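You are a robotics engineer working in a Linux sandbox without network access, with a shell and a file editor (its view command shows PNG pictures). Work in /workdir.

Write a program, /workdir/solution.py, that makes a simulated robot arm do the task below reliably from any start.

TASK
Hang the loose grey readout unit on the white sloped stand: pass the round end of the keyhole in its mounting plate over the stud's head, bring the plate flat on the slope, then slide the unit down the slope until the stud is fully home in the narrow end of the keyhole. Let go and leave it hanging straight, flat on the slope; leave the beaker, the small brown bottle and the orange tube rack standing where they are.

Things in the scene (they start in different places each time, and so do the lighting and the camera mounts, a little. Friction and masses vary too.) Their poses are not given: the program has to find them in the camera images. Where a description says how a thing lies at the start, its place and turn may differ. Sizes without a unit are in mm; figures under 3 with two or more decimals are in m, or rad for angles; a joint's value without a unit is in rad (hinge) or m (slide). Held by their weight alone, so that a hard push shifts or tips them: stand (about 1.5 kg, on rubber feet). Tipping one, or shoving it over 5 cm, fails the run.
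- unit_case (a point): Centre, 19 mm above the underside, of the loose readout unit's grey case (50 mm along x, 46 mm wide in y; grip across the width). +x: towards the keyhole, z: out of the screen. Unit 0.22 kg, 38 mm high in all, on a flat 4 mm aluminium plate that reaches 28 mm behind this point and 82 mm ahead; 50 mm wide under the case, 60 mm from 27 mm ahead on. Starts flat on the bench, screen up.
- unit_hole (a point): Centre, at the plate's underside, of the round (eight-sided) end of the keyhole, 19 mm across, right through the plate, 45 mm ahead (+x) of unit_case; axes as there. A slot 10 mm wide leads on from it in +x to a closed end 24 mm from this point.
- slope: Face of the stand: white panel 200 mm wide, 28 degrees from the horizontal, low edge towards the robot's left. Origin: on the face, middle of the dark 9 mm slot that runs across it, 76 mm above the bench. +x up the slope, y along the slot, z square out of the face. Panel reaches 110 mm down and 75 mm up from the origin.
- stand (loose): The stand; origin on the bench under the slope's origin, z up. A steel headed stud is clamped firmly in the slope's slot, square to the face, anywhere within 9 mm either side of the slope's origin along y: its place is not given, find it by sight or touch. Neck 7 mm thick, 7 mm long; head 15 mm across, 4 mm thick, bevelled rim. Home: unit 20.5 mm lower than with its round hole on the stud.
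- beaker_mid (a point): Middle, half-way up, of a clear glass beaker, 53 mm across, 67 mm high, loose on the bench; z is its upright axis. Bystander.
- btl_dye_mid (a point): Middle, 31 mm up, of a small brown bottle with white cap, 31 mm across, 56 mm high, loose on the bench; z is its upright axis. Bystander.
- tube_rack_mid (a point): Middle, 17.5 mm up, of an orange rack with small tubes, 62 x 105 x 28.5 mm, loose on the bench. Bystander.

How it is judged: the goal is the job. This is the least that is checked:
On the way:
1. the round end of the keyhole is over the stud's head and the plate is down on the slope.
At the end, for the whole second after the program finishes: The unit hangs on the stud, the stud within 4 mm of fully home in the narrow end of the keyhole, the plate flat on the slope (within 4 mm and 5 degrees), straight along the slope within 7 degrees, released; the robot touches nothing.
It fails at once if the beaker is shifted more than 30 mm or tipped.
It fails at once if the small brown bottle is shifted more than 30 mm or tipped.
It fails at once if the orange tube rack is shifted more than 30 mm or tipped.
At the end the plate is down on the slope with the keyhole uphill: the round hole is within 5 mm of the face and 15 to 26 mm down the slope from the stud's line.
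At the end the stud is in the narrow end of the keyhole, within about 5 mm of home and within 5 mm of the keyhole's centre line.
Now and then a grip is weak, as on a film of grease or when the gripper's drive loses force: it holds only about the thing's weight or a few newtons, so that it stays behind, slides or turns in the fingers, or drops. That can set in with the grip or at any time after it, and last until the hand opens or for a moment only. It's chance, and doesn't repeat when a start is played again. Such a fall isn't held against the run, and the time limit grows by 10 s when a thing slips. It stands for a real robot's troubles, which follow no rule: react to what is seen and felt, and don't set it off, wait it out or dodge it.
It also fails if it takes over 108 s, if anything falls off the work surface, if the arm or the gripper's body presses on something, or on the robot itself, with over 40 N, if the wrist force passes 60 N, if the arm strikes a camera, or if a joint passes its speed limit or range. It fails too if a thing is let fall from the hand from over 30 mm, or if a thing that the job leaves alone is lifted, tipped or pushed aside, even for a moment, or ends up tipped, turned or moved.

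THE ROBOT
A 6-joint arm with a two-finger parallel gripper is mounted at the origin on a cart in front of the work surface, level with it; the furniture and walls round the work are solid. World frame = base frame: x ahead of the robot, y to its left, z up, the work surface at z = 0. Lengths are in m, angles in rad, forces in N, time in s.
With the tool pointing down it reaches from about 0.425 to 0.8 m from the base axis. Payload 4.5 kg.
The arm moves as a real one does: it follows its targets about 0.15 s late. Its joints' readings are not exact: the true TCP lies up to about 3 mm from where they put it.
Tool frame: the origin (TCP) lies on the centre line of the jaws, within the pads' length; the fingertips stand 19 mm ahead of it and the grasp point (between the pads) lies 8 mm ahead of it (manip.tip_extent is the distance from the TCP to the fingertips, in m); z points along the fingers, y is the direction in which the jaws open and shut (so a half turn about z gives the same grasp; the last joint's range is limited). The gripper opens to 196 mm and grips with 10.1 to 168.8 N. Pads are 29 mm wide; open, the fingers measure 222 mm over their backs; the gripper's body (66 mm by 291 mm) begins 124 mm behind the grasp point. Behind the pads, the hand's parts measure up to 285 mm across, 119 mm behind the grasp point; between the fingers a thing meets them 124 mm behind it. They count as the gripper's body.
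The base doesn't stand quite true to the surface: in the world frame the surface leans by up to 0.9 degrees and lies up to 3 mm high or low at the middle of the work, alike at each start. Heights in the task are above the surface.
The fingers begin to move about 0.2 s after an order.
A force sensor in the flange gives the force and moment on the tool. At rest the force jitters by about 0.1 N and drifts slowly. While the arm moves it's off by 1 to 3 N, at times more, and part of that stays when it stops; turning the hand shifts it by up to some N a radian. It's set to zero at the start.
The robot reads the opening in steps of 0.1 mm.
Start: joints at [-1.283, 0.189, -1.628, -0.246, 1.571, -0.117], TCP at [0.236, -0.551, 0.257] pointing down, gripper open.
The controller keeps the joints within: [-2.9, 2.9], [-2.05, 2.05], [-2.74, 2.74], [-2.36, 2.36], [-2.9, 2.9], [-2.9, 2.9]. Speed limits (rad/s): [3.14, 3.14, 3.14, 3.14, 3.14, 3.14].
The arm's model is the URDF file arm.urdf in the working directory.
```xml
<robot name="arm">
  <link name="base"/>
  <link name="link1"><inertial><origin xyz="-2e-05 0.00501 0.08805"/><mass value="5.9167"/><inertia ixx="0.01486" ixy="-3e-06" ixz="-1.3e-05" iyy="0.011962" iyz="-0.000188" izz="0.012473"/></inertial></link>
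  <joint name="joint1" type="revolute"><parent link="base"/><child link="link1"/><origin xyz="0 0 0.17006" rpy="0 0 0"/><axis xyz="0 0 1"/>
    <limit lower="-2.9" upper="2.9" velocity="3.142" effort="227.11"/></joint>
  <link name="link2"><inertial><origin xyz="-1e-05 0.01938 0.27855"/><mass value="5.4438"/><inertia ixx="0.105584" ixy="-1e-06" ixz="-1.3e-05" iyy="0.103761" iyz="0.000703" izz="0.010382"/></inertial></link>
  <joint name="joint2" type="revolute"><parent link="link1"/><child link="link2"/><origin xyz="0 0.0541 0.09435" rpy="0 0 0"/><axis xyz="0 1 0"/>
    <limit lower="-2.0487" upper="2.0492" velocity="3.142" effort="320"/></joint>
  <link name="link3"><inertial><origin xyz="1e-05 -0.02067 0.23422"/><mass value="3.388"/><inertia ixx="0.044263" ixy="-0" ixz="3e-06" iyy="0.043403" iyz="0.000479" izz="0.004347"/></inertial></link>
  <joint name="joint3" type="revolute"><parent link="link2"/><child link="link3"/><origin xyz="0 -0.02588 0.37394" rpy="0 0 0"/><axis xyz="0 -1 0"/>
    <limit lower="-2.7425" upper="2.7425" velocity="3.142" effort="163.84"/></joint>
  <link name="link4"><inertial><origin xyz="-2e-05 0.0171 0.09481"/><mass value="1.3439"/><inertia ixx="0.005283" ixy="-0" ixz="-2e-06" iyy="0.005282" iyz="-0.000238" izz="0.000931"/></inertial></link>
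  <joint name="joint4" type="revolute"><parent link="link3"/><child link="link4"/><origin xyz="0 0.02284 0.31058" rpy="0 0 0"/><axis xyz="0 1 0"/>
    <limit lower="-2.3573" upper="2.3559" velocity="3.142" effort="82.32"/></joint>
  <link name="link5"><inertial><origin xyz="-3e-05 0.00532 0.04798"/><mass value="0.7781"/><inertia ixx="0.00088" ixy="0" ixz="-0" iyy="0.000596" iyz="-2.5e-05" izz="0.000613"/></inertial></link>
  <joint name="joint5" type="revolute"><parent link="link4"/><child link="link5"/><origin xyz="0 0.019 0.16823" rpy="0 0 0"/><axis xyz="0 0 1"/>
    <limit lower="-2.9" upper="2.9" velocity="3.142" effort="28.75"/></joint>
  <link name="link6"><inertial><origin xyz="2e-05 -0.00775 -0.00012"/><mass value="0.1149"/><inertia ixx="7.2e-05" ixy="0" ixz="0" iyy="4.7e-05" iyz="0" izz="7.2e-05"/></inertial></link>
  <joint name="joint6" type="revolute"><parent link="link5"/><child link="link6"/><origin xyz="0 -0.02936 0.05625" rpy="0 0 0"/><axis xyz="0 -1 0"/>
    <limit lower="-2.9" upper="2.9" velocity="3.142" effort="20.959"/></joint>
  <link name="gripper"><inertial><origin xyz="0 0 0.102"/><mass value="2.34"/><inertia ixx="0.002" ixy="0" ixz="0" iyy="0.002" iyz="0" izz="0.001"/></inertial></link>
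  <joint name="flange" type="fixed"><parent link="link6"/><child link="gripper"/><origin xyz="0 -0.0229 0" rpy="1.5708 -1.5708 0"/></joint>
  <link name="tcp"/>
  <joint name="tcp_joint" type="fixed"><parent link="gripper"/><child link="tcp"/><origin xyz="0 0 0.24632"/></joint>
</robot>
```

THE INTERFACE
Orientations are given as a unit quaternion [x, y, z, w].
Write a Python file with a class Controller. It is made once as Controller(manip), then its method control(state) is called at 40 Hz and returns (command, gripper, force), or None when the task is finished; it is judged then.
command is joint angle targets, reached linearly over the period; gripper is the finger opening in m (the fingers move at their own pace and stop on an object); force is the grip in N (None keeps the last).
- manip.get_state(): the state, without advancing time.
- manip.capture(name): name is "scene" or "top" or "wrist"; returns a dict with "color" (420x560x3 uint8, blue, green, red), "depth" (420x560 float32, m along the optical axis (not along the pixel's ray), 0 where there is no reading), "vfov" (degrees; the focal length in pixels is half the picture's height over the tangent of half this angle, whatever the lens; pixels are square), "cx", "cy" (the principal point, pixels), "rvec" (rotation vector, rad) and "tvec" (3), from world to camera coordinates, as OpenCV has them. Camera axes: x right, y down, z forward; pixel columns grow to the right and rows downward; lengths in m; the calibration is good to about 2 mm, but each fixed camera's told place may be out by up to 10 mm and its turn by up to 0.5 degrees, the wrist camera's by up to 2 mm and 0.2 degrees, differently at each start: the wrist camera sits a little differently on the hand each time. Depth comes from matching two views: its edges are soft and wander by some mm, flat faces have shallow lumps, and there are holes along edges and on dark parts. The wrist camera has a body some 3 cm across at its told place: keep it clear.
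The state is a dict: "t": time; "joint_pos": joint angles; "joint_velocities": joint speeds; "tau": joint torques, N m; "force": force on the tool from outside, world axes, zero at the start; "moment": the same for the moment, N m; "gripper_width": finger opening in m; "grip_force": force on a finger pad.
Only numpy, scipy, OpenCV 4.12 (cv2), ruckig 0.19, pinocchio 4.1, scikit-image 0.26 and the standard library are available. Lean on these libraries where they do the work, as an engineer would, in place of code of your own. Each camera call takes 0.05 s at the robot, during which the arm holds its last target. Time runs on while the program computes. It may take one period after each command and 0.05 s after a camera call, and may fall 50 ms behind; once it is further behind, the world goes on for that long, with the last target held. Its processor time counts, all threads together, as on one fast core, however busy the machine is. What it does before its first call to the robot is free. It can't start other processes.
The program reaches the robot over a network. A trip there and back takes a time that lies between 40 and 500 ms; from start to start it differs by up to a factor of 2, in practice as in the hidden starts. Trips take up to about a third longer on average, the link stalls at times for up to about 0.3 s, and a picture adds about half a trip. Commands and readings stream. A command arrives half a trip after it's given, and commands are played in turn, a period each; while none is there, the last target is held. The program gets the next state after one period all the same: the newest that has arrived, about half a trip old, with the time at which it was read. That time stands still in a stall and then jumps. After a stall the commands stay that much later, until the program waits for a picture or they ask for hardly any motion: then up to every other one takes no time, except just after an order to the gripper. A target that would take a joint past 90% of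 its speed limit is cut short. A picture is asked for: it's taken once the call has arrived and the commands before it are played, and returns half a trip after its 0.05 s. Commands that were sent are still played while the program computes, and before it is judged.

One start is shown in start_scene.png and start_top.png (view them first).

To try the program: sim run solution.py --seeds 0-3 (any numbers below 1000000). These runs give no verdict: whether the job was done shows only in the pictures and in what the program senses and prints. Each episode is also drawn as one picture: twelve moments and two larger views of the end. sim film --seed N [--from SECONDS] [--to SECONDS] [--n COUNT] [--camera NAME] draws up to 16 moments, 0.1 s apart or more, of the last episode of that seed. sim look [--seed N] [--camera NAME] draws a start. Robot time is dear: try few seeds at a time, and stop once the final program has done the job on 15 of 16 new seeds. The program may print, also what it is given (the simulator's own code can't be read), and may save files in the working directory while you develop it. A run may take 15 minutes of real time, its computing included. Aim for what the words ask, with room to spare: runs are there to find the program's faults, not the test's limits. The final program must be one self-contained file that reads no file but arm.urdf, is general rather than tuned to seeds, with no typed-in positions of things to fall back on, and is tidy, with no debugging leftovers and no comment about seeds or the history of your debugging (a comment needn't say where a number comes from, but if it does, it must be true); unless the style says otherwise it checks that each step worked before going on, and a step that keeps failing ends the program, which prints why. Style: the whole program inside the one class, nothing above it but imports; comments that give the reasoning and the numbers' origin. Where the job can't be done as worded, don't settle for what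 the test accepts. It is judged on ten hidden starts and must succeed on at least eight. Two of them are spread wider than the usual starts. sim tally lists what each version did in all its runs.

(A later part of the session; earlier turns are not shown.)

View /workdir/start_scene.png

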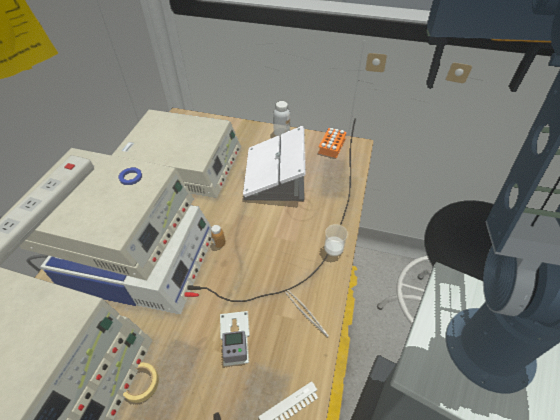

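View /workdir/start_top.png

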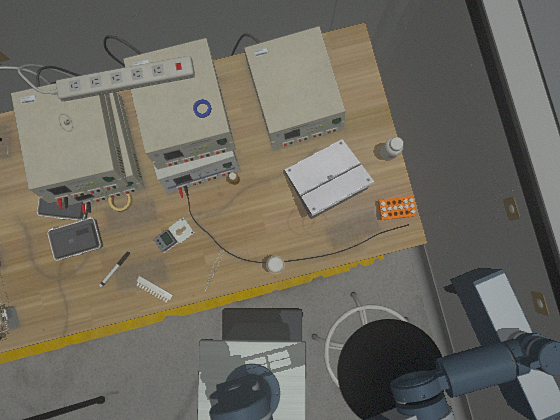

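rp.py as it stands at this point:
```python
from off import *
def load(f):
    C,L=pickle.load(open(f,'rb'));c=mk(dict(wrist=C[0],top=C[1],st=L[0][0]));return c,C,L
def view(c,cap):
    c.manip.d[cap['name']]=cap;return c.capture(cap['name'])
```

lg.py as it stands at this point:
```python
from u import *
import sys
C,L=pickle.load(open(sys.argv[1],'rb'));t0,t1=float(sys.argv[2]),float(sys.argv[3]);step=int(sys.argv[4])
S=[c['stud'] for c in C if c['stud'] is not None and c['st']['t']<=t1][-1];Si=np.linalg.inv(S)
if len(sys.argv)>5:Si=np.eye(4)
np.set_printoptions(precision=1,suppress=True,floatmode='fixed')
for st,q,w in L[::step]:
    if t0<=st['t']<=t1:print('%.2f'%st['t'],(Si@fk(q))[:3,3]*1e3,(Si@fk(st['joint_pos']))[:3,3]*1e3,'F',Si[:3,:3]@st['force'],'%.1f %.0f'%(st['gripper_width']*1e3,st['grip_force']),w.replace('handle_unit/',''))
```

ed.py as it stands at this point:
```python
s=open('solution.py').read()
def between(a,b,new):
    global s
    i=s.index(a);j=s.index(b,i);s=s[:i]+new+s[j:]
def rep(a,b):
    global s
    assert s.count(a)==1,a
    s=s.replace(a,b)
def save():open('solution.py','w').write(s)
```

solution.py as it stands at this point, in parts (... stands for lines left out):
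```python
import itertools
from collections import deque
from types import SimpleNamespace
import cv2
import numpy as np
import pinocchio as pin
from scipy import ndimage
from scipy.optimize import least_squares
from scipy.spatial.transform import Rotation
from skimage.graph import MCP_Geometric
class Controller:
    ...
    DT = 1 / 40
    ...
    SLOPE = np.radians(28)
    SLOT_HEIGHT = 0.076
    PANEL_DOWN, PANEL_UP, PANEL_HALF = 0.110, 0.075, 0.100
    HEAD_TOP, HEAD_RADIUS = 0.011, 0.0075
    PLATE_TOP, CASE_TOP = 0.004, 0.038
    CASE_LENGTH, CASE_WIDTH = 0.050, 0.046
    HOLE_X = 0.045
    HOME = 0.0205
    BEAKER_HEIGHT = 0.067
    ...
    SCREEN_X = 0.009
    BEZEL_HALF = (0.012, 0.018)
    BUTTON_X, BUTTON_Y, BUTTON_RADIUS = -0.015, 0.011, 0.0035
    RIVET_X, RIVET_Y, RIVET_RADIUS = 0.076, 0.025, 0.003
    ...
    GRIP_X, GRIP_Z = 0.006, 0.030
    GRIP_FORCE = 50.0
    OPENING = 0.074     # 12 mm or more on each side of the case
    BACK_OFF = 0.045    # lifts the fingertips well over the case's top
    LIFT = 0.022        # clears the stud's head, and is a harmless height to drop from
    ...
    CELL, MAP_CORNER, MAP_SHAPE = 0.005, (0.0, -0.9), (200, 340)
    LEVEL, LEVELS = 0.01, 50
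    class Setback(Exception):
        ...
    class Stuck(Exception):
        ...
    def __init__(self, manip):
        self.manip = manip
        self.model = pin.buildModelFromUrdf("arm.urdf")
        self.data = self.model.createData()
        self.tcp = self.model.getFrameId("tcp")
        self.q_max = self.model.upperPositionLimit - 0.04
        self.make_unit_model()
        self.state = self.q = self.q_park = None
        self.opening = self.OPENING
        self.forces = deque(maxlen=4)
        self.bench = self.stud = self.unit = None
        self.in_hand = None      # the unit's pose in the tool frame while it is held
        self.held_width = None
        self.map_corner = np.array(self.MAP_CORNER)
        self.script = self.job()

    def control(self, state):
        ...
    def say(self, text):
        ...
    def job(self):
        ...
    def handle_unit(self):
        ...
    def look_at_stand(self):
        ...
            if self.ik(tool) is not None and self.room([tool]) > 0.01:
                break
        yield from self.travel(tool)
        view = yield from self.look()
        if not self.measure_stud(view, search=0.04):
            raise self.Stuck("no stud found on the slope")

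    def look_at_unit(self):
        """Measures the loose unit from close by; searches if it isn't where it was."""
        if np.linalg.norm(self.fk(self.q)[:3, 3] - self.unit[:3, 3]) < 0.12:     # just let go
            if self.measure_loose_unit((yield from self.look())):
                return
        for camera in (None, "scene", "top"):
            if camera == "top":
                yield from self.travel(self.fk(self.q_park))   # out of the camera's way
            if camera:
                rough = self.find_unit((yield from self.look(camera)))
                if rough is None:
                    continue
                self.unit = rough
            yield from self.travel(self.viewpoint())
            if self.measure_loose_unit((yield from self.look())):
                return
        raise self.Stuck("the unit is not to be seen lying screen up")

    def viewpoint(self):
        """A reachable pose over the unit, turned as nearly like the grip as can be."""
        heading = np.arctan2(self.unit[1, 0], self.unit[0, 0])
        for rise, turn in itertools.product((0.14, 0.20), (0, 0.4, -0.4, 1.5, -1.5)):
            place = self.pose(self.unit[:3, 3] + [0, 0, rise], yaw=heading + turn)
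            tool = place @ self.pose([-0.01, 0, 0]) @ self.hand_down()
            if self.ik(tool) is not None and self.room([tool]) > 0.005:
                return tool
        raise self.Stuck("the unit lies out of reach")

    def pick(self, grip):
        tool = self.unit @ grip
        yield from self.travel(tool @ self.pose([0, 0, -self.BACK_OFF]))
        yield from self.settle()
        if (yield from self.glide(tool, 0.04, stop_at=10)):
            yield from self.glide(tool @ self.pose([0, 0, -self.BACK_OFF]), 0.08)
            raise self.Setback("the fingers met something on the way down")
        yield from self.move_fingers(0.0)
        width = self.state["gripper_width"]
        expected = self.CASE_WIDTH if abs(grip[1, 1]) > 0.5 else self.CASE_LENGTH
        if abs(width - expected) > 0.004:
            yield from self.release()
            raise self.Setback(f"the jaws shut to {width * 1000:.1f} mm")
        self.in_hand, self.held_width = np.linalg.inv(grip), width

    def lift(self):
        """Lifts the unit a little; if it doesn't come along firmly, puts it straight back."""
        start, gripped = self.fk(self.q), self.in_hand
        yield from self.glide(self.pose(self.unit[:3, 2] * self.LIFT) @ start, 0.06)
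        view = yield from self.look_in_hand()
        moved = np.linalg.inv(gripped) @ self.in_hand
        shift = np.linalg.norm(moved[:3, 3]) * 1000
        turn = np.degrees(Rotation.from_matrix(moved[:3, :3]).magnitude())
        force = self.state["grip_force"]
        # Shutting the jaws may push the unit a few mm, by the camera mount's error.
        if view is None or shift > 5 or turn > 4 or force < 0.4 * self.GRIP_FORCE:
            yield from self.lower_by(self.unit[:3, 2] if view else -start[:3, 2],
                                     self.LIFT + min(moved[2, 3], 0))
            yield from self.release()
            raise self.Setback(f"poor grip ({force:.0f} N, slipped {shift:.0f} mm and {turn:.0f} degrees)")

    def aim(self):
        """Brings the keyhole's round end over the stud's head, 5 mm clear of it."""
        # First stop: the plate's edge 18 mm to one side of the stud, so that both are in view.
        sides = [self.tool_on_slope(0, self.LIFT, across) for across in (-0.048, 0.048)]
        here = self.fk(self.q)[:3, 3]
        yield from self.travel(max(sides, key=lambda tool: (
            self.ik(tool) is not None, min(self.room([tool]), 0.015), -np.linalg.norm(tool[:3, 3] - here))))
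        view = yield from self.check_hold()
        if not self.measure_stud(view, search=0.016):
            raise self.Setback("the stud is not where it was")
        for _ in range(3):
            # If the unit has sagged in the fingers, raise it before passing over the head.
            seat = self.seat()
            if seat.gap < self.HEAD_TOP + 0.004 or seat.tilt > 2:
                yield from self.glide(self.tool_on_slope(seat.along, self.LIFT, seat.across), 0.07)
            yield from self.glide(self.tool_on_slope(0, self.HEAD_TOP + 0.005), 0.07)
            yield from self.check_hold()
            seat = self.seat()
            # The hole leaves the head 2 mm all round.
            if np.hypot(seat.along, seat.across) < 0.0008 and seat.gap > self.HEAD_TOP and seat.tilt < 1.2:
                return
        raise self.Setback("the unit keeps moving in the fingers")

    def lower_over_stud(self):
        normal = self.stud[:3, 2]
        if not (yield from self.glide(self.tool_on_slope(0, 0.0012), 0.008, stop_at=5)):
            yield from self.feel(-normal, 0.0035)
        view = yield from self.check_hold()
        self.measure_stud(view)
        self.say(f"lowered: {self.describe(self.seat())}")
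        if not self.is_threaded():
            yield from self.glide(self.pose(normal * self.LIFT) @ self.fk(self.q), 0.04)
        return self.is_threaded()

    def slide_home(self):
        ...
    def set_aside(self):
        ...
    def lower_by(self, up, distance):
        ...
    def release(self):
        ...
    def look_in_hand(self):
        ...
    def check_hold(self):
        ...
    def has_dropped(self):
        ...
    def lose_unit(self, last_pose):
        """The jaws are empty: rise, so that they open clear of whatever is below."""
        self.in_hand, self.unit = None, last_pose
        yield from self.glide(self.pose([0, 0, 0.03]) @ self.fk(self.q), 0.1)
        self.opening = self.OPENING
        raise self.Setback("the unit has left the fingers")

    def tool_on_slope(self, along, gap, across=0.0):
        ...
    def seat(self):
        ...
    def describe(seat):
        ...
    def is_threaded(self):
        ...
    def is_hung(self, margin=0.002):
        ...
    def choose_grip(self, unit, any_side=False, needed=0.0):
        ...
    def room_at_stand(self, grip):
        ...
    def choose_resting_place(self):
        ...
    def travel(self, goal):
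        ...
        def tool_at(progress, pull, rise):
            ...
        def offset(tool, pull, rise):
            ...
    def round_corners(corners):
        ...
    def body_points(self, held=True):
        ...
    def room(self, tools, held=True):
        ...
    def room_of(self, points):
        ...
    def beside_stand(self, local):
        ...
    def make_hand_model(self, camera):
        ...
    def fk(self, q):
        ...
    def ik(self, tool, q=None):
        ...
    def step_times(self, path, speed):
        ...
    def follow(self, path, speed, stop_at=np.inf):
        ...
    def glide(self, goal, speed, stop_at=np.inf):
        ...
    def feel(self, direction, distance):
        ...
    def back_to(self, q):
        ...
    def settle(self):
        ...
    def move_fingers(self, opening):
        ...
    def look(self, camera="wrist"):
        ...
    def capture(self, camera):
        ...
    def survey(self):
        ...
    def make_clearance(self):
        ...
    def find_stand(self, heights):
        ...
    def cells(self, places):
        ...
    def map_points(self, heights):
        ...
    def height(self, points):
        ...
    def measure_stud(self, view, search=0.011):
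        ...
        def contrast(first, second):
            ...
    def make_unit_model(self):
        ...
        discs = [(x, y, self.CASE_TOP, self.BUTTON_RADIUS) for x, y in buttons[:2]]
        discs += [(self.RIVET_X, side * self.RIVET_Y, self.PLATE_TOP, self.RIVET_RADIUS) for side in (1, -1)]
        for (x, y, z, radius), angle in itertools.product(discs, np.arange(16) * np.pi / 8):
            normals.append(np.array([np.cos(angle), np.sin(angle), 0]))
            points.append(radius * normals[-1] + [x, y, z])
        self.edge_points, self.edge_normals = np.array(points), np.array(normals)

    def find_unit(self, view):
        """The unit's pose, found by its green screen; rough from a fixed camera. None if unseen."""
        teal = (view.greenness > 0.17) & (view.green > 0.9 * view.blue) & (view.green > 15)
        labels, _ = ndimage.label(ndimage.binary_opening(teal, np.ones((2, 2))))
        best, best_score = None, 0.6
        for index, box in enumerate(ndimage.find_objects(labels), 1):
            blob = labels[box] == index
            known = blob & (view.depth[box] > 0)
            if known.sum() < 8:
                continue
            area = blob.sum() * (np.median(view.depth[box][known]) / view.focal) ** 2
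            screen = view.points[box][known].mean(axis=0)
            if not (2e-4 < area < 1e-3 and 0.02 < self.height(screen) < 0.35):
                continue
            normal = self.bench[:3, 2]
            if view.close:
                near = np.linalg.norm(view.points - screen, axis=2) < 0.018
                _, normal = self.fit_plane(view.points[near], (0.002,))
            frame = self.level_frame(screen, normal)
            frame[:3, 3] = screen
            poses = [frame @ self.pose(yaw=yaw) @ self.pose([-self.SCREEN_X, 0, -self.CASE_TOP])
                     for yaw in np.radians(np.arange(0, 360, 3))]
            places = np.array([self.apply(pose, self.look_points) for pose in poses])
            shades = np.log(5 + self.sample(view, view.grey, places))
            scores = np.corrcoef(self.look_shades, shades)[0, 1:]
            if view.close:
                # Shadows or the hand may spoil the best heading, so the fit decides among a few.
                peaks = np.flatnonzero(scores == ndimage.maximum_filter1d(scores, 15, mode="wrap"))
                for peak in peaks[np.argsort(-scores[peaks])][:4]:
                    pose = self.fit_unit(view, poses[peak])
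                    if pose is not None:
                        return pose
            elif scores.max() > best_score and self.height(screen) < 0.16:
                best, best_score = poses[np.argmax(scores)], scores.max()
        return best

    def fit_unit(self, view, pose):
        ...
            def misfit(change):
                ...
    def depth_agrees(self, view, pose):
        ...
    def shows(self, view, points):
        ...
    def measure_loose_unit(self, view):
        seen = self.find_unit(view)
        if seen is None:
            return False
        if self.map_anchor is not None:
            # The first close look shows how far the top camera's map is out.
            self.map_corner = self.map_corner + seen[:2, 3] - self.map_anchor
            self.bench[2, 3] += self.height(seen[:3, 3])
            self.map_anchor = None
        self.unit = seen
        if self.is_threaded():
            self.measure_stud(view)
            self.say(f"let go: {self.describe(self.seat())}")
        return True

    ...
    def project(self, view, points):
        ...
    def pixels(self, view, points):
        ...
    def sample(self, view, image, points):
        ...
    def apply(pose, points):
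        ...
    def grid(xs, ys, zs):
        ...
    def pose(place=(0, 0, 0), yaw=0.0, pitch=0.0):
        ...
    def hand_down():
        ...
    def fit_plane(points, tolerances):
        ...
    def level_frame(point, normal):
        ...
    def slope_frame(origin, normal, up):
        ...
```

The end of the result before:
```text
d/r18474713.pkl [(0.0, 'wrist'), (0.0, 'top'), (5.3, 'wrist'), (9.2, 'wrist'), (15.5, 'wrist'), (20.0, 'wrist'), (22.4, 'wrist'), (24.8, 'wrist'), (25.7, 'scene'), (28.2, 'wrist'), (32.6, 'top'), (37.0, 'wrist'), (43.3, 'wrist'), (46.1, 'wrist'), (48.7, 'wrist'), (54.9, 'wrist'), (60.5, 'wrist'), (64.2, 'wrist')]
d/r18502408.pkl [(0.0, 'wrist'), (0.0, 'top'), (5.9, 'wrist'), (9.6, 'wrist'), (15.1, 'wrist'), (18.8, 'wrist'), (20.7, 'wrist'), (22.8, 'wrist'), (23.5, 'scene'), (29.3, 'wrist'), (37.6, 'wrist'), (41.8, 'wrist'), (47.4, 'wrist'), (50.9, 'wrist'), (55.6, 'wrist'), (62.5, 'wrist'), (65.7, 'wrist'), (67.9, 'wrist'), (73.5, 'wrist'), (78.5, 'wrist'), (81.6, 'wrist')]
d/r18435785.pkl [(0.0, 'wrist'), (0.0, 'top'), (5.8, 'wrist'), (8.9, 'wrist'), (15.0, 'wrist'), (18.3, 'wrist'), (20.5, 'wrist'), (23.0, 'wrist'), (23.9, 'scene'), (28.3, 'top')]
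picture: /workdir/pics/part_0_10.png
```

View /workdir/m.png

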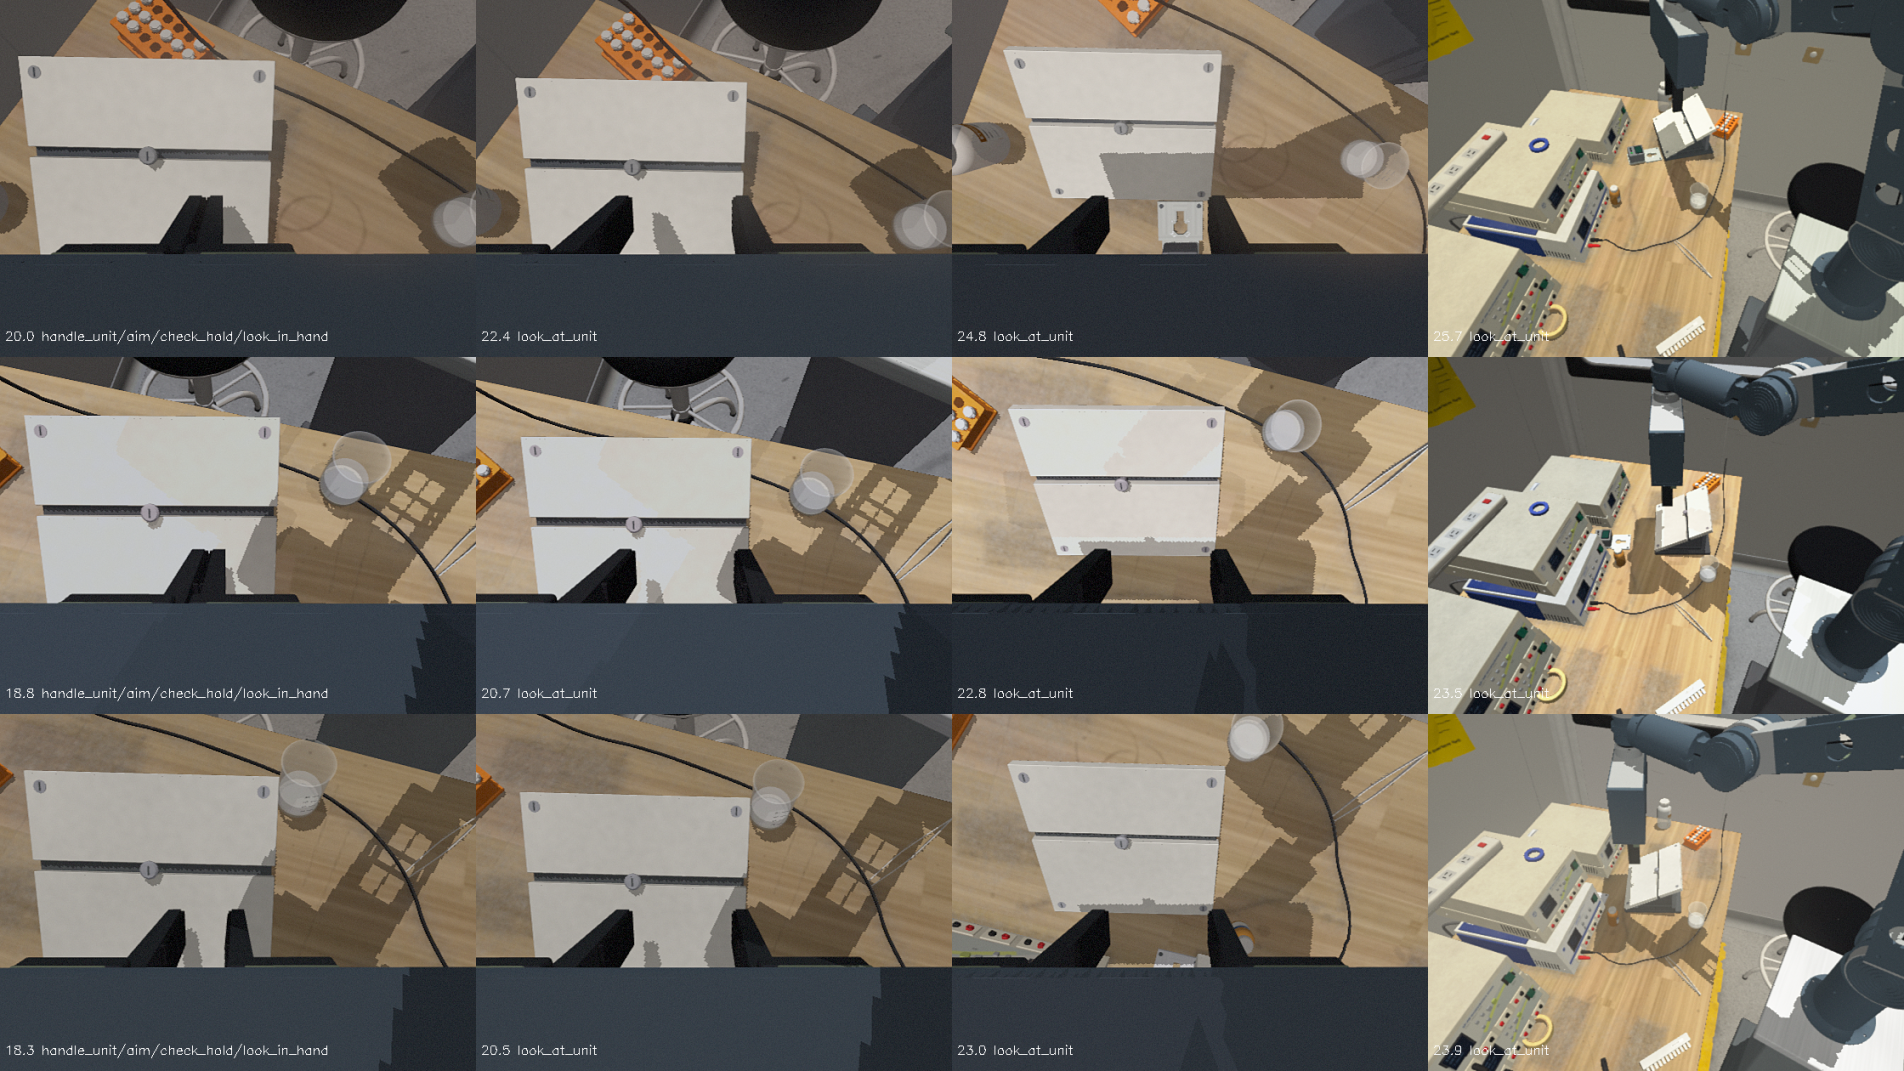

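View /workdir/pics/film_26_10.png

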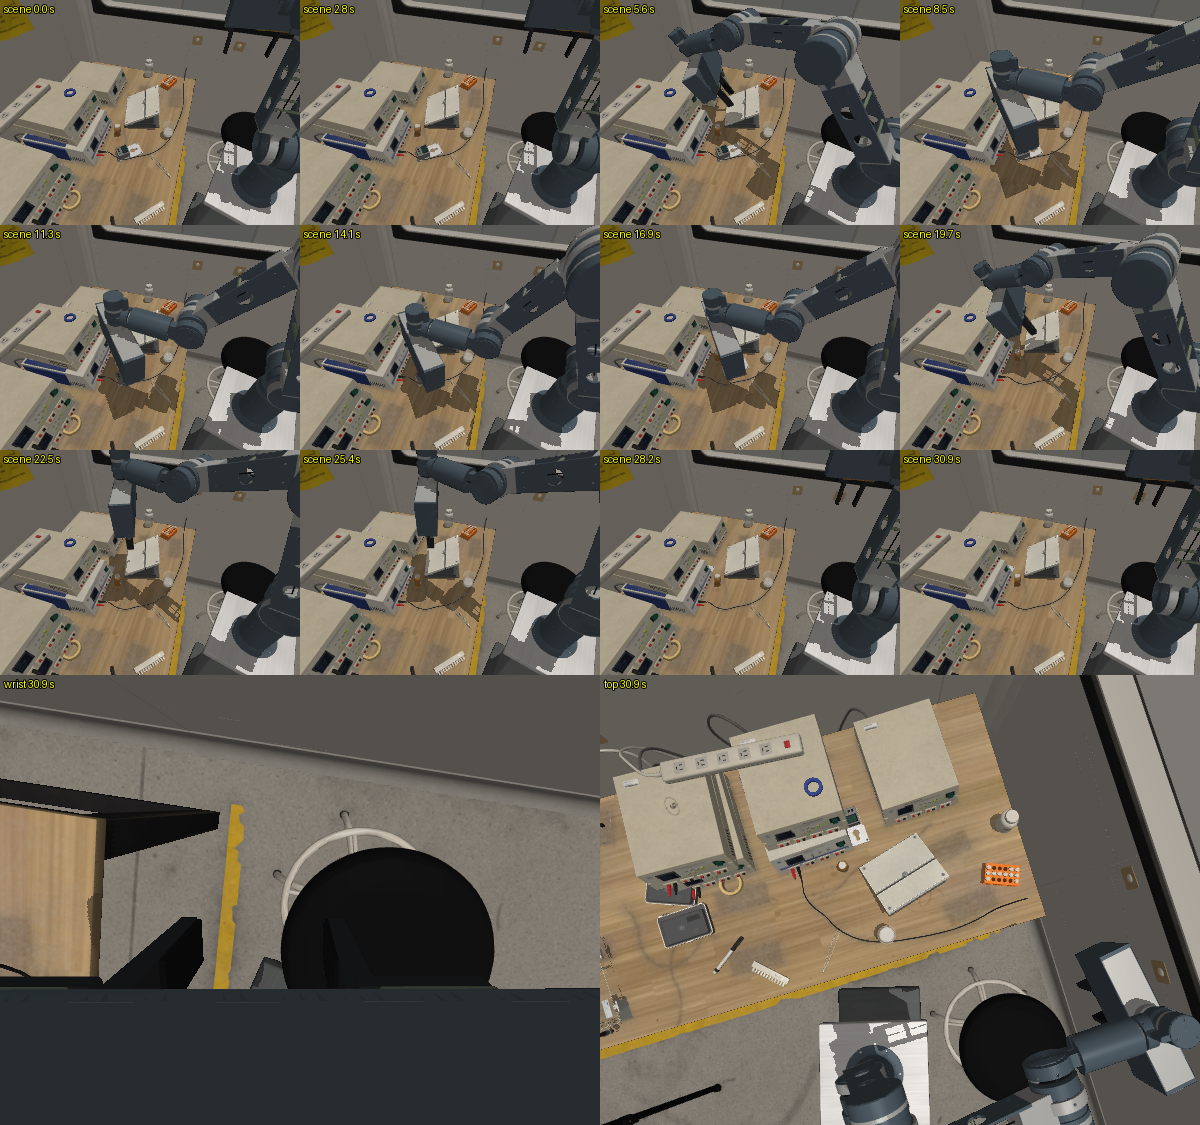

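```bash
cd /workdir; python3 - <<'E'
from rp import *
ims=[]
for f,idx in (('d/r18474713.pkl',(8,9,10,11)),('d/r18502408.pkl',(9,10,11,12))):
    c,C,L=load(f);c.stud=C[3]['stud'];c.measure_loose_unit(view(c,C[3]))
    for i in idx:
        cap=C[i];v=view(c,cap);u=c.find_unit(v);im=cap['color'].copy();ims.append(im)
        print(i,cap['name'],None if u is None else (u[:3,3],yaw(u),u[:3,2]), None if cap['in_hand'] is None else (cap['in_hand'][:3],(np.linalg.inv(fk(cap['q']))@u)[:3]))
cv2.imwrite('m.png',cv2.resize(np.vstack([np.hstack(ims[i:i+4]) for i in range(0,len(ims),4)]),None,fx=.85,fy=.85,interpolation=cv2.INTER_AREA))
print('through the hole')
for f in sorted(glob.glob('d/r*')):
    c,C,L=load(f)
    for i,cap in enumerate(C):
        if 'aim' in cap['where'] and 'aim' in C[i-1]['where'] and cap['in_hand'] is not None:
            v=view(c,cap);c.unit=c.find_unit(v);c.stud=C[3]['stud'];ok=c.measure_stud(v);print(f,ok,(np.linalg.inv(cap['stud'])@c.stud)[:3,3]*1e3,(np.linalg.inv(cap['stud'])@C[3]['stud'])[:3,3]*1e3)
E
python3 lg.py d/r18502408.pkl 33 38.5 8 w
```

View /workdir/m.png

```text
8 scene (array([ 0.6866, -0.1194, -0.0056]), np.float64(-2.408538225919008), array([ 0.0087, -0.0044,  1.    ])) None
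9 wrist None None
10 top (array([ 0.6744, -0.1093, -0.0003]), np.float64(-2.408538225919008), array([ 0.0087, -0.0044,  1.    ])) None
11 wrist (array([ 0.685 , -0.1231,  0.0008]), np.float64(-2.4009445619238874), array([ 0.0009, -0.0036,  1.    ])) None
9 wrist (array([0.7232, 0.0055, 0.0006]), np.float64(-2.6503625319149684), array([ 0.0007, -0.0011,  1.    ])) None
10 wrist (array([0.7251, 0.0007, 0.017 ]), np.float64(-2.650543192488409), array([ 0.0005, -0.006 ,  1.    ])) (array([[ 0.    ,  0.9135, -0.4067,  0.0048],
       [ 1.    , -0.    ,  0.    ,  0.    ],
       [-0.    , -0.4067, -0.9135,  0.0354]]), array([[ 0.0008,  0.9153, -0.4029,  0.0117],
       [ 1.    ,  0.0002,  0.0025,  0.0006],
       [ 0.0023, -0.4029, -0.9153,  0.0384]]))
11 wrist (array([ 0.7251,  0.0007, -0.0003]), np.float64(-2.6520090644683654), array([ 0.0047, -0.0071,  1.    ])) None
12 wrist (array([ 0.725 , -0.0002,  0.0194]), np.float64(-2.6533013671415033), array([-0.0029, -0.0044,  1.    ])) (array([[ 0.    ,  0.9781, -0.2079, -0.003 ],
       [ 1.    , -0.    ,  0.    ,  0.    ],
       [-0.    , -0.2079, -0.9781,  0.034 ]]), array([[-0.0001,  0.9769, -0.2138, -0.002 ],
       [ 1.    ,  0.0013,  0.0054,  0.0005],
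       [ 0.0056, -0.2138, -0.9769,  0.0361]]))
through the hole
d/r17552476.pkl True [-0.0931  0.3944  0.3461] [-0.0162  0.1411  0.3074]
d/r17552585.pkl True [-0.1709  0.541   0.3591] [0.5377 0.2787 0.3703]
d/r17580955.pkl True [0.033  0.7234 0.3136] [0.6813 0.4194 0.4612]
d/r17936667.pkl True [-0.1928  0.3719 -0.1243] [-0.7092  0.3616  0.0527]
d/r17951774.pkl True [-0.4291 -0.0503  0.1147] [-0.4429  0.1341  0.0146]
d/r17994163.pkl True [-0.3547 -0.0446  0.1476] [-0.3707 -0.4209 -0.0798]
d/r18002931.pkl True [-0.1483  0.2338  0.0984] [-0.1322  0.1549  0.1854]
d/r18367534.pkl True [0.2575 0.3498 0.0058] [0.1124 0.1725 0.1621]
d/r18368382.pkl True [-0.3962  0.0537 -0.1431] [-0.5168  0.0598 -0.048 ]
d/r18466082.pkl True [-0.1547  0.1417  0.0472] [-0.2653  0.0837  0.0394]
d/r18474713.pkl True [-0.2145 -0.2856 -0.0622] [-0.2873 -0.2298 -0.1554]
d/r18502408.pkl True [-0.3189 -0.0969  0.0323] [-0.3295 -0.1977  0.0944]
33.08 [736.3 -19.5  77.2] [690.9 -17.7 117.2] F [ 0.8 -3.6  0.5] 74.0 0 pick/travel/follow
33.27 [736.6 -19.5  75.9] [720.1 -19.0 104.7] F [ 2.4 -2.5  1.9] 74.0 0 pick/settle
33.47 [736.6 -19.5  75.9] [732.4 -19.3  84.8] F [ 0.6 -3.2 -0.0] 74.0 0 pick/settle
33.67 [736.6 -19.5  75.9] [736.0 -18.9  76.5] F [ 1.3 -3.4  0.1] 74.0 0 pick/settle
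33.88 [736.6 -19.5  75.9] [736.7 -19.3  76.3] F [ 1.7 -3.0  1.0] 74.0 0 pick/glide/follow
34.08 [736.1 -18.6  73.4] [736.7 -19.5  76.1] F [ 1.6 -2.5  1.5] 74.0 0 pick/glide/follow
34.28 [734.9 -16.3  67.5] [736.7 -19.5  76.0] F [ 1.9 -2.5  1.4] 74.0 0 pick/glide/follow
34.48 [733.1 -13.0  59.3] [737.1 -19.6  76.0] F [ 1.8 -3.0  1.3] 74.0 0 pick/glide/follow
34.68 [731.2  -9.5  50.3] [736.0 -18.7  72.0] F [ 1.1 -2.9  1.2] 74.0 0 pick/glide/follow
34.88 [729.6  -6.3  42.3] [734.4 -15.6  65.0] F [ 1.5 -2.9  1.5] 74.0 0 pick/glide/follow
35.08 [728.4  -4.1  36.8] [732.6 -12.0  56.4] F [ 1.1 -2.7  0.6] 74.0 0 pick/glide/follow
35.28 [728.0  -3.4  34.8] [730.7  -8.4  47.6] F [ 1.5 -3.1  0.7] 74.0 0 pick/glide/follow
35.47 [728.0  -3.4  34.8] [729.2  -5.7  40.9] F [ 1.4 -2.3  1.3] 74.0 0 pick/move_fingers
35.67 [728.0  -3.4  34.8] [728.2  -3.9  36.2] F [ 1.1 -3.1  1.1] 74.0 0 pick/move_fingers
35.86 [728.0  -3.4  34.8] [728.0  -3.4  35.0] F [ 1.1 -2.6  0.4] 74.0 0 pick/move_fingers
36.08 [728.0  -3.4  34.8] [728.0  -3.3  34.9] F [ 1.0 -2.5  1.2] 49.9 50 pick/move_fingers
36.25 [728.0  -3.4  34.9] [728.1  -3.3  34.9] F [ 1.5 -2.8  1.5] 49.9 50 lift/glide/follow
36.48 [728.0  -3.4  40.5] [728.0  -3.4  34.9] F [ 1.3 -2.7  1.6] 49.9 50 lift/glide/follow
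36.68 [728.0  -3.4  50.4] [728.0  -3.3  34.9] F [ 1.2 -2.6  1.5] 49.9 50 lift/glide/follow
36.88 [728.0  -3.4  56.6] [727.2  -3.1  35.1] F [ 0.8 -2.9 -0.9] 50.0 12 lift/glide/follow
37.08 [728.0  -3.4  56.8] [727.4  -3.2  43.6] F [ 1.8 -2.1 -1.6] 49.7 50 lift/look_in_hand/look/settle
37.19 [728.0  -3.4  56.8] [727.8  -3.3  49.6] F [ 1.3 -3.3 -0.5] 49.7 50 lift/look_in_hand/look/settle
37.48 [728.0  -3.4  56.8] [728.0  -3.3  56.6] F [ 1.3 -3.2 -1.4] 49.7 50 lift/look_in_hand/look/settle
38.29 [728.0  -3.4  56.3] [728.0  -3.3  56.8] F [ 1.6 -3.2 -1.6] 49.7 50 lift/lower_by/glide/follow
38.47 [728.0  -3.4  53.6] [728.0  -3.3  56.8] F [ 1.6 -3.3 -1.4] 49.7 50 lift/lower_by/glide/follow
```

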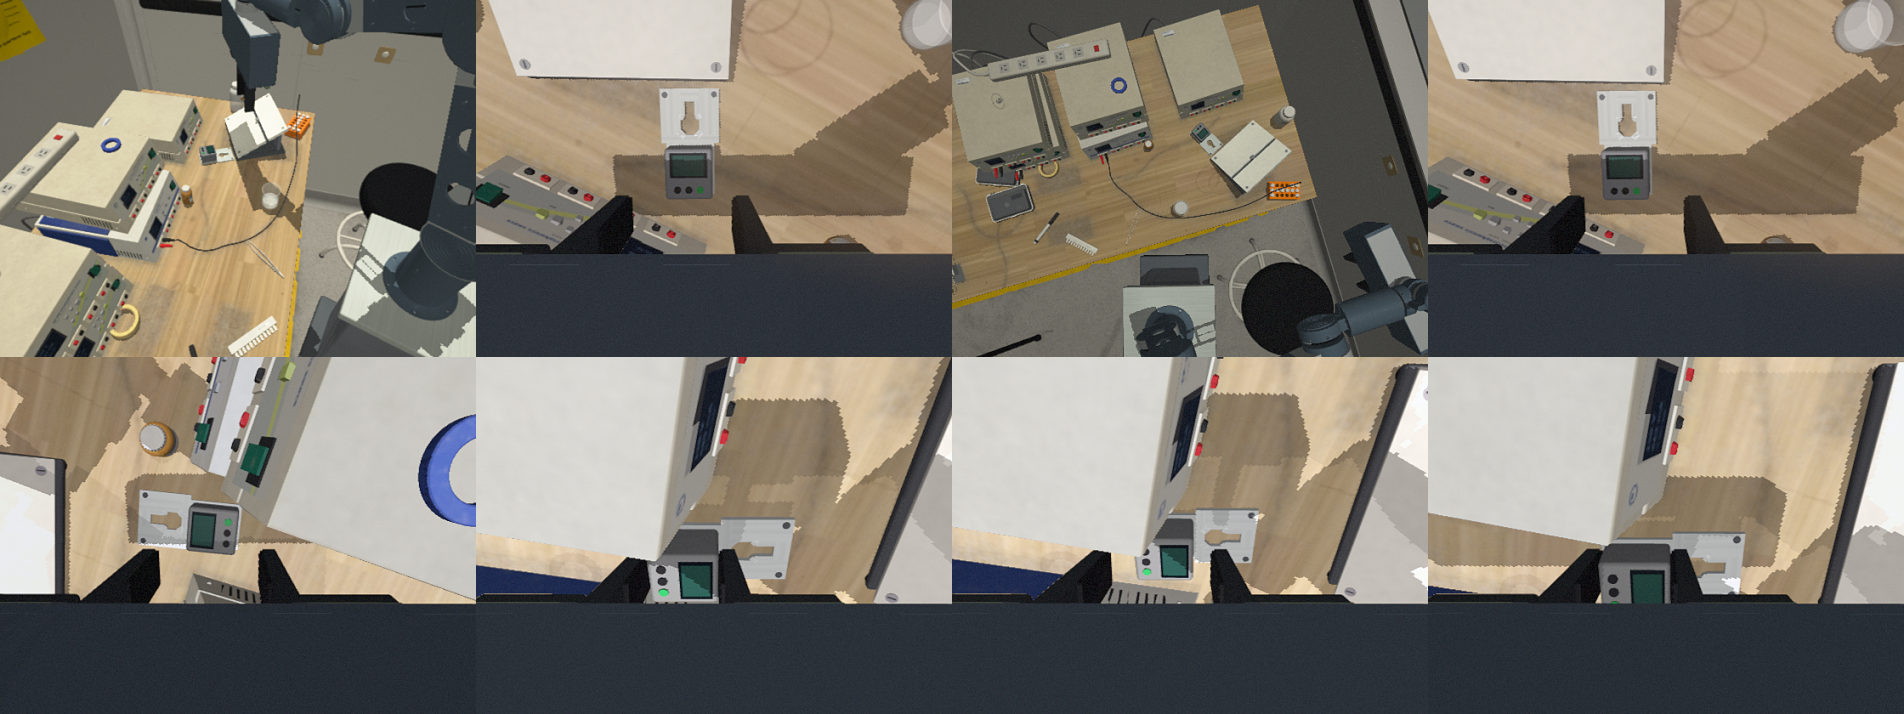

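```bash
cd /workdir; python3 - <<'E'
from rp import *
for f in sorted(glob.glob('d/r*')):
    c,C,L=load(f);o=[]
    for i,cap in enumerate(C[1:],1):
        v=view(c,cap);u=c.find_unit(v)
        if u is None:
            if f.endswith('4713.pkl') and i==9:u=C[12]['unit']
            else:continue
        p=c.apply(u,c.grid(np.linspace(.002,.016,6),np.linspace(-.012,.012,8),[.038]))
        pc=c.apply(u,c.grid([-.007,-.021],np.linspace(-.018,.018,8),[.038]))
        o.append('%s%.2f(%.2f,%d,%.2f)'%(cap['name'][0],np.percentile(c.sample(v,v.greenness,p),20),np.median(c.sample(v,v.greenness,pc)),np.median(c.sample(v,v.green,p)),np.percentile(c.sample(v,v.green/v.blue,p),20)))
    print(f[-8:-4],' '.join(o[:7]))
E
```

```text
2030 t0.29(0.01,86,1.09) w0.42(-0.00,78,1.06) w0.42(0.06,73,1.07)
2476 t0.38(0.02,62,1.10) w0.20(-0.01,90,1.08) w0.34(0.04,45,1.07) w0.38(0.05,52,1.08) w0.40(0.05,49,1.10) w0.39(0.04,48,1.11) w0.39(0.05,48,1.09)
2585 t0.30(0.04,80,1.06) w0.34(0.04,44,1.01) w0.36(0.07,52,1.03) w0.35(0.08,33,1.03) w0.36(0.08,31,1.04) w0.34(0.08,31,1.01) w0.35(0.09,31,1.04)
0955 t0.27(-0.00,90,1.04) w0.23(-0.02,128,1.04) w0.34(-0.02,39,1.03) w0.31(-0.01,46,1.04) w0.33(0.06,40,1.03) w0.42(0.06,67,1.06) w0.43(0.06,64,1.06)
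3698 t0.38(0.01,78,1.09) w0.21(-0.01,65,1.04) w0.29(-0.00,95,1.03) w0.21(-0.01,66,1.04) w0.29(-0.00,95,1.04) w0.21(-0.01,65,1.04)
6667 t0.37(0.02,58,1.09) w0.26(-0.00,81,1.06) w0.22(0.05,54,1.03) w0.29(0.08,45,1.02) w0.30(0.08,44,1.02) w0.29(0.08,44,1.02) w0.29(0.08,45,1.02)
1774 t0.37(0.05,73,1.05) w0.36(0.03,93,1.02) w0.39(0.04,47,1.03) w0.40(0.04,47,1.03) w0.35(0.04,95,1.02) w0.40(0.09,47,1.04) w0.45(0.09,63,1.03)
4163 t0.29(0.01,86,1.09) w0.41(-0.00,78,1.06) w0.41(-0.01,74,1.05) w0.41(-0.01,79,1.06) w0.43(-0.00,73,1.05) w0.41(-0.00,79,1.05) w0.43(0.06,73,1.06)
2931 t0.37(0.03,65,1.08) w0.38(0.00,77,1.03) w0.37(0.07,40,1.01) w0.45(0.06,64,1.06) w0.44(0.07,60,1.06) w0.44(0.07,58,1.06) w0.45(0.07,57,1.06)
7534 t0.38(0.01,77,1.09) w0.22(-0.01,65,1.03) w0.29(-0.00,100,1.03) w0.29(-0.00,93,1.03) w0.28(-0.01,94,1.04) w0.30(0.04,81,1.03) w0.29(0.06,50,1.04)
8382 t0.40(0.05,67,1.05) w0.38(0.03,100,1.04) w0.40(0.03,57,1.04) w0.40(0.03,58,1.04) w0.39(0.03,59,1.04) w0.38(0.07,52,1.03) w0.48(0.08,67,1.06)
5785 t0.20(-0.02,78,1.09) w0.34(-0.03,91,1.07) w0.38(0.03,45,1.07) t0.21(-0.02,74,1.08)
6082 t0.32(0.05,76,1.07) w0.33(0.03,49,1.02) w0.34(0.05,38,1.03) w0.32(0.03,52,1.04) w0.35(0.07,36,1.02) w0.46(0.08,59,1.09) w0.45(0.07,58,1.07)
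4713 t0.38(0.02,62,1.10) w0.20(-0.01,92,1.09) w0.33(0.04,44,1.07) s0.43(0.02,70,1.15) w0.14(-0.01,56,1.07) t0.36(0.02,66,1.10) w0.17(-0.02,53,1.08)
2408 t0.34(0.00,82,1.09) w0.31(-0.00,69,1.06) w0.36(0.03,60,1.07) s0.47(0.00,75,1.12) w0.32(-0.01,73,1.06) w0.43(-0.00,65,1.09) w0.42(-0.00,103,1.08)
<stdin>:11: RuntimeWarning: divide by zero encountered in divide
```

```bash
cd /workdir; python3 - <<'E'
from ed import *
between("    def look_at_unit(self):","    def pick(self",'''    def look_at_unit(self):
        """Measures the loose unit from close by; searches if it isn't where it was left."""
        lost, self.unit_lost = self.unit_lost, False
        just_let_go = np.linalg.norm(self.fk(self.q)[:3, 3] - self.unit[:3, 3]) < 0.12
        if just_let_go and (self.is_threaded() or not lost):
            if self.measure_loose_unit((yield from self.look())):
                return
        last_known = self.unit
        hints = ["scene", "top", "memory"] if lost else ["memory", "scene", "top"]
        for hint in hints + ["park"]:
            if hint == "park":
                yield from self.travel(self.fk(self.q_park))   # out of the top camera's way
            if hint == "memory":
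                rough = last_known
            else:
                rough = self.find_unit((yield from self.look("scene" if hint == "scene" else "top")))
            tool = None if rough is None else self.viewpoint(rough)
            if tool is not None:
                yield from self.travel(tool)
                if self.measure_loose_unit((yield from self.look())):
                    return
        raise self.Stuck("the unit is not to be seen lying screen up within reach")

    def viewpoint(self, unit):
        """A clear pose with the unit in view, turned as nearly like the grip as can be; or None."""
        heading = np.arctan2(unit[1, 0], unit[0, 0])
        middle = self.apply(unit, np.array([0.027, 0, 0]))
        choices = itertools.product(np.radians(np.arange(-180, 180, 20)), (0, 0.3, -0.3), (0.14, 0.19, 0.24))
        for turn, lean, rise in sorted(choices, key=lambda c: abs(c[0]) + 3 * abs(c[1]) + 8 * c[2]):
            # The camera sees what is ahead of the fingers.
            tool = (self.pose(middle, yaw=heading + turn, pitch=lean)
                    @ self.pose([-0.045, 0, rise]) @ self.hand_down())
            if self.room([tool]) > 0.01 and self.ik(tool) is not None:
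                return tool
        return None

''')
rep("        self.held_width = None\n","        self.held_width = None\n        self.unit_lost = False\n")
rep("        self.in_hand, self.unit = None, last_pose\n","        self.in_hand, self.unit, self.unit_lost = None, last_pose, True\n")
between("    def lift(self):","    def lower_over_stud",'''    def lift(self):
        """Lifts the unit a little; if it doesn't come along firmly, puts it straight back."""
        up, gripped = self.unit[:3, 2], self.in_hand
        yield from self.glide(self.pose(up * self.LIFT) @ self.fk(self.q), 0.06, stop_at=12)
        view = yield from self.look_in_hand()
        moved = np.linalg.inv(gripped) @ self.in_hand
        shift = np.linalg.norm(moved[:3, 3]) * 1000
        turn = np.degrees(Rotation.from_matrix(moved[:3, :3]).magnitude())
        force = self.state["grip_force"]
        # Shutting the jaws may push the unit a few mm, by the camera mount's error.
        if view is None or shift > 5 or turn > 4 or force < 0.4 * self.GRIP_FORCE:
            yield from self.lower_by(up, self.LIFT + min(moved[2, 3], 0))
            yield from self.release()
            raise self.Setback(f"poor grip ({force:.0f} N, slipped {shift:.0f} mm and {turn:.0f} degrees)")

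    def aim(self):
        """Brings the keyhole's round end over the stud's head, just clear of it."""
        hover = self.HEAD_TOP + 0.007
        yield from self.travel(self.tool_on_slope(0, hover))
        for _ in range(3):
            # The head shows through the hole. If it doesn't, or not within 2 mm of its
            # known place, get a clear view with the plate's edge 18 mm to one side of it.
            view, known = (yield from self.check_hold()), self.stud
            seat = self.seat()
            if np.hypot(seat.along, seat.across) < 0.003 and seat.gap > self.HEAD_TOP + 0.002 and seat.tilt < 3:
                if not self.measure_stud(view) or np.linalg.norm((self.stud - known)[:3, 3]) > 0.002:
                    self.stud = known
                    sides = [self.tool_on_slope(0, hover, across) for across in (-0.048, 0.048)]
                    yield from self.glide(max(sides, key=lambda tool: self.room([tool])), 0.07)
                    if not self.measure_stud((yield from self.check_hold()), search=0.016):
                        raise self.Setback("the stud is not where it was")
                yield from self.glide(self.tool_on_slope(0, self.HEAD_TOP + 0.003), 0.05)
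                return
            # It has slid in the fingers: level and raise it before passing over the head.
            yield from self.glide(self.tool_on_slope(seat.along, hover, seat.across), 0.07)
            yield from self.glide(self.tool_on_slope(0, hover), 0.07)
        raise self.Setback("the unit keeps moving in the fingers")

''')
between("    def find_unit(self","            normal = self.bench[:3, 2]",'''    def screens(self, view):
        """Centres of green patches as large as the screen. Glare pales it, hence three thresholds."""
        for threshold in (0.17, 0.11, 0.06):
            teal = (view.greenness > threshold) & (view.green > 0.9 * view.blue) & (view.green > 15)
            labels, _ = ndimage.label(ndimage.binary_opening(teal, np.ones((2, 2))))
            for index in np.flatnonzero(np.bincount(labels[view.depth > 0])[1:] >= 20) + 1:
                blob = labels == index
                known = blob & (view.depth > 0)
                area = blob.sum() * (np.median(view.depth[known]) / view.focal) ** 2
                centre = view.points[known].mean(axis=0)
                if 2.5e-4 < area < 1e-3 and 0.02 < self.height(centre) < 0.18:
                    yield centre

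    def find_unit(self, view):
        """The unit's pose, found by its green screen; rough from a fixed camera. None if unseen."""
        best, best_score = None, 0.6
        for screen in itertools.islice(self.screens(view), 8 if view.close else None):
''')
rep("elif scores.max() > best_score and self.height(screen) < 0.16:","elif scores.max() > best_score:")
rep('''                _, normal = self.fit_plane(view.points[near], (0.002,))
''','''                if near.sum() < 100:
                    continue
                _, normal = self.fit_plane(view.points[near], (0.003,))
''')
rep('''            self.map_corner = self.map_corner + seen[:2, 3] - self.map_anchor
            self.bench[2, 3] += self.height(seen[:3, 3])
''','''            if np.linalg.norm(seen[:2, 3] - self.map_anchor) < 0.04:
                self.map_corner = self.map_corner + seen[:2, 3] - self.map_anchor
            self.bench[2, 3] += self.height(seen[:3, 3])
''')
save()
E
python3 - <<'E'
from rp import *
src=open('solution.py').read().replace("            if view.close:\n                # Shadows","            self.sc.append((round(scores.max(),2),screen))\n            if view.close:\n                # Shadows")
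exec(src,solution.__dict__);solution.Controller.sc=[]
for f in sorted(glob.glob('d/r*')):
    c,C,L=load(f);o=[]
    for i,cap in enumerate(C[1:],1):
        v=view(c,cap);t=time.time();c.sc=[];u=c.find_unit(v);t=time.time()-t
        o.append('%s%d:%.2f'%(cap['name'][0],u is not None,t))
        if cap['name']!='wrist':
            o.append('[%s|%s]'%(max([s for s,p in c.sc if u is not None and np.linalg.norm(p-u[:3,3])<.06]+[0]),max([s for s,p in c.sc if u is None or np.linalg.norm(p-u[:3,3])>.06]+[0])))
    print(f[-8:-4],' '.join(o))
c,C,L=load('d/r18435785.pkl');c.stud=C[3]['stud'];c.measure_loose_unit(view(c,C[3]));u=c.find_unit(view(c,C[-1]));print(u[:3,3],c.viewpoint(u),c.choose_grip(u,True,-.006))
E
```

```text
2030 t1:0.16 [0.95|0.75] w0:0.03 w1:0.05 w1:0.04
2476 t1:0.25 [0.95|0.72] w0:0.03 w1:0.05 w1:0.04 w1:0.04 w1:0.05 w1:0.04 w1:0.05 w1:0.04
2585 t1:0.16 [0.94|0.71] w0:0.03 w1:0.07 w1:0.08 w1:0.05 w1:0.07 w1:0.08 w1:0.07 w1:0.08
0955 t1:0.19 [0.94|0.7] w0:0.04 w1:0.08 w1:0.07 w1:0.07 w1:0.07 w1:0.07 w1:0.06 w1:0.07 w1:0.08 w1:0.07 w1:0.07
3698 t1:0.22 [0.96|0.7] w0:0.03 w1:0.06 w1:0.08 w1:0.05 w1:0.08 w1:0.04
6667 t1:0.23 [0.96|0.58] w0:0.03 w1:0.11 w1:0.06 w1:0.05 w1:0.06 w1:0.07 w1:0.07 w1:0.07
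1774 t1:0.19 [0.95|0.74] w0:0.15 w1:0.08 w1:0.08 w1:0.08 w1:0.07 w1:0.07 w1:0.05 w1:0.04 w1:0.04 w1:0.05 w1:0.04
4163 t1:0.17 [0.94|0.75] w0:0.03 w1:0.05 w1:0.04 w1:0.04 w1:0.05 w1:0.05 w1:0.06 w1:0.06 w1:0.06 w1:0.06 w1:0.07 w1:0.07
2931 t1:0.19 [0.95|0.71] w0:0.04 w1:0.07 w1:0.06 w1:0.06 w1:0.05 w1:0.04 w1:0.05 w1:0.04
7534 t1:0.19 [0.96|0.7] w0:0.03 w1:0.06 w1:0.10 w1:0.10 w1:0.11 w1:0.09 w1:0.07 w1:0.05 w1:0.09 w1:0.06 w1:0.06
8382 t1:0.24 [0.95|0.69] w0:0.16 w1:0.06 w1:0.08 w1:0.09 w1:0.06 w1:0.06 w1:0.06 w1:0.06 w1:0.06 w1:0.06 w1:0.07
5785 t1:0.13 [0.96|0.68] w0:0.03 w1:0.07 w1:0.06 w0:0.04 w0:0.03 w0:0.03 s0:0.08 [0|0.52] t1:0.15 [0.92|0.67]
6082 t1:0.13 [0.96|0.72] w0:0.03 w1:0.12 w1:0.07 w0:0.04 w1:0.05 w1:0.06 w1:0.06 w1:0.07 w1:0.07 w1:0.07 w1:0.07
4713 t1:0.23 [0.94|0.73] w0:0.02 w1:0.05 w1:0.04 w0:0.04 w0:0.06 w0:0.03 s1:0.23 [0.93|0.61] w1:0.13 t1:0.26 [0.96|0.72] w1:0.08 w1:0.07 w1:0.07 w1:0.07 w1:0.07 w1:0.07 w1:0.07
2408 t1:0.22 [0.96|0.7] w0:0.03 w1:0.08 w1:0.07 w0:0.03 w0:0.04 w0:0.03 s1:0.40 [0.91|0.74] w1:0.07 w1:0.06 w1:0.10 w1:0.07 w1:0.09 w1:0.18 w1:0.07 w1:0.07 w1:0.07 w1:0.07 w1:0.06 w1:0.06
[ 0.7596  0.0543 -0.0065] [[-0.5151  0.8572  0.      0.7575]
 [ 0.8572  0.5151  0.      0.0061]
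 [ 0.      0.     -1.      0.1337]
 [ 0.      0.      0.      1.    ]] None
```

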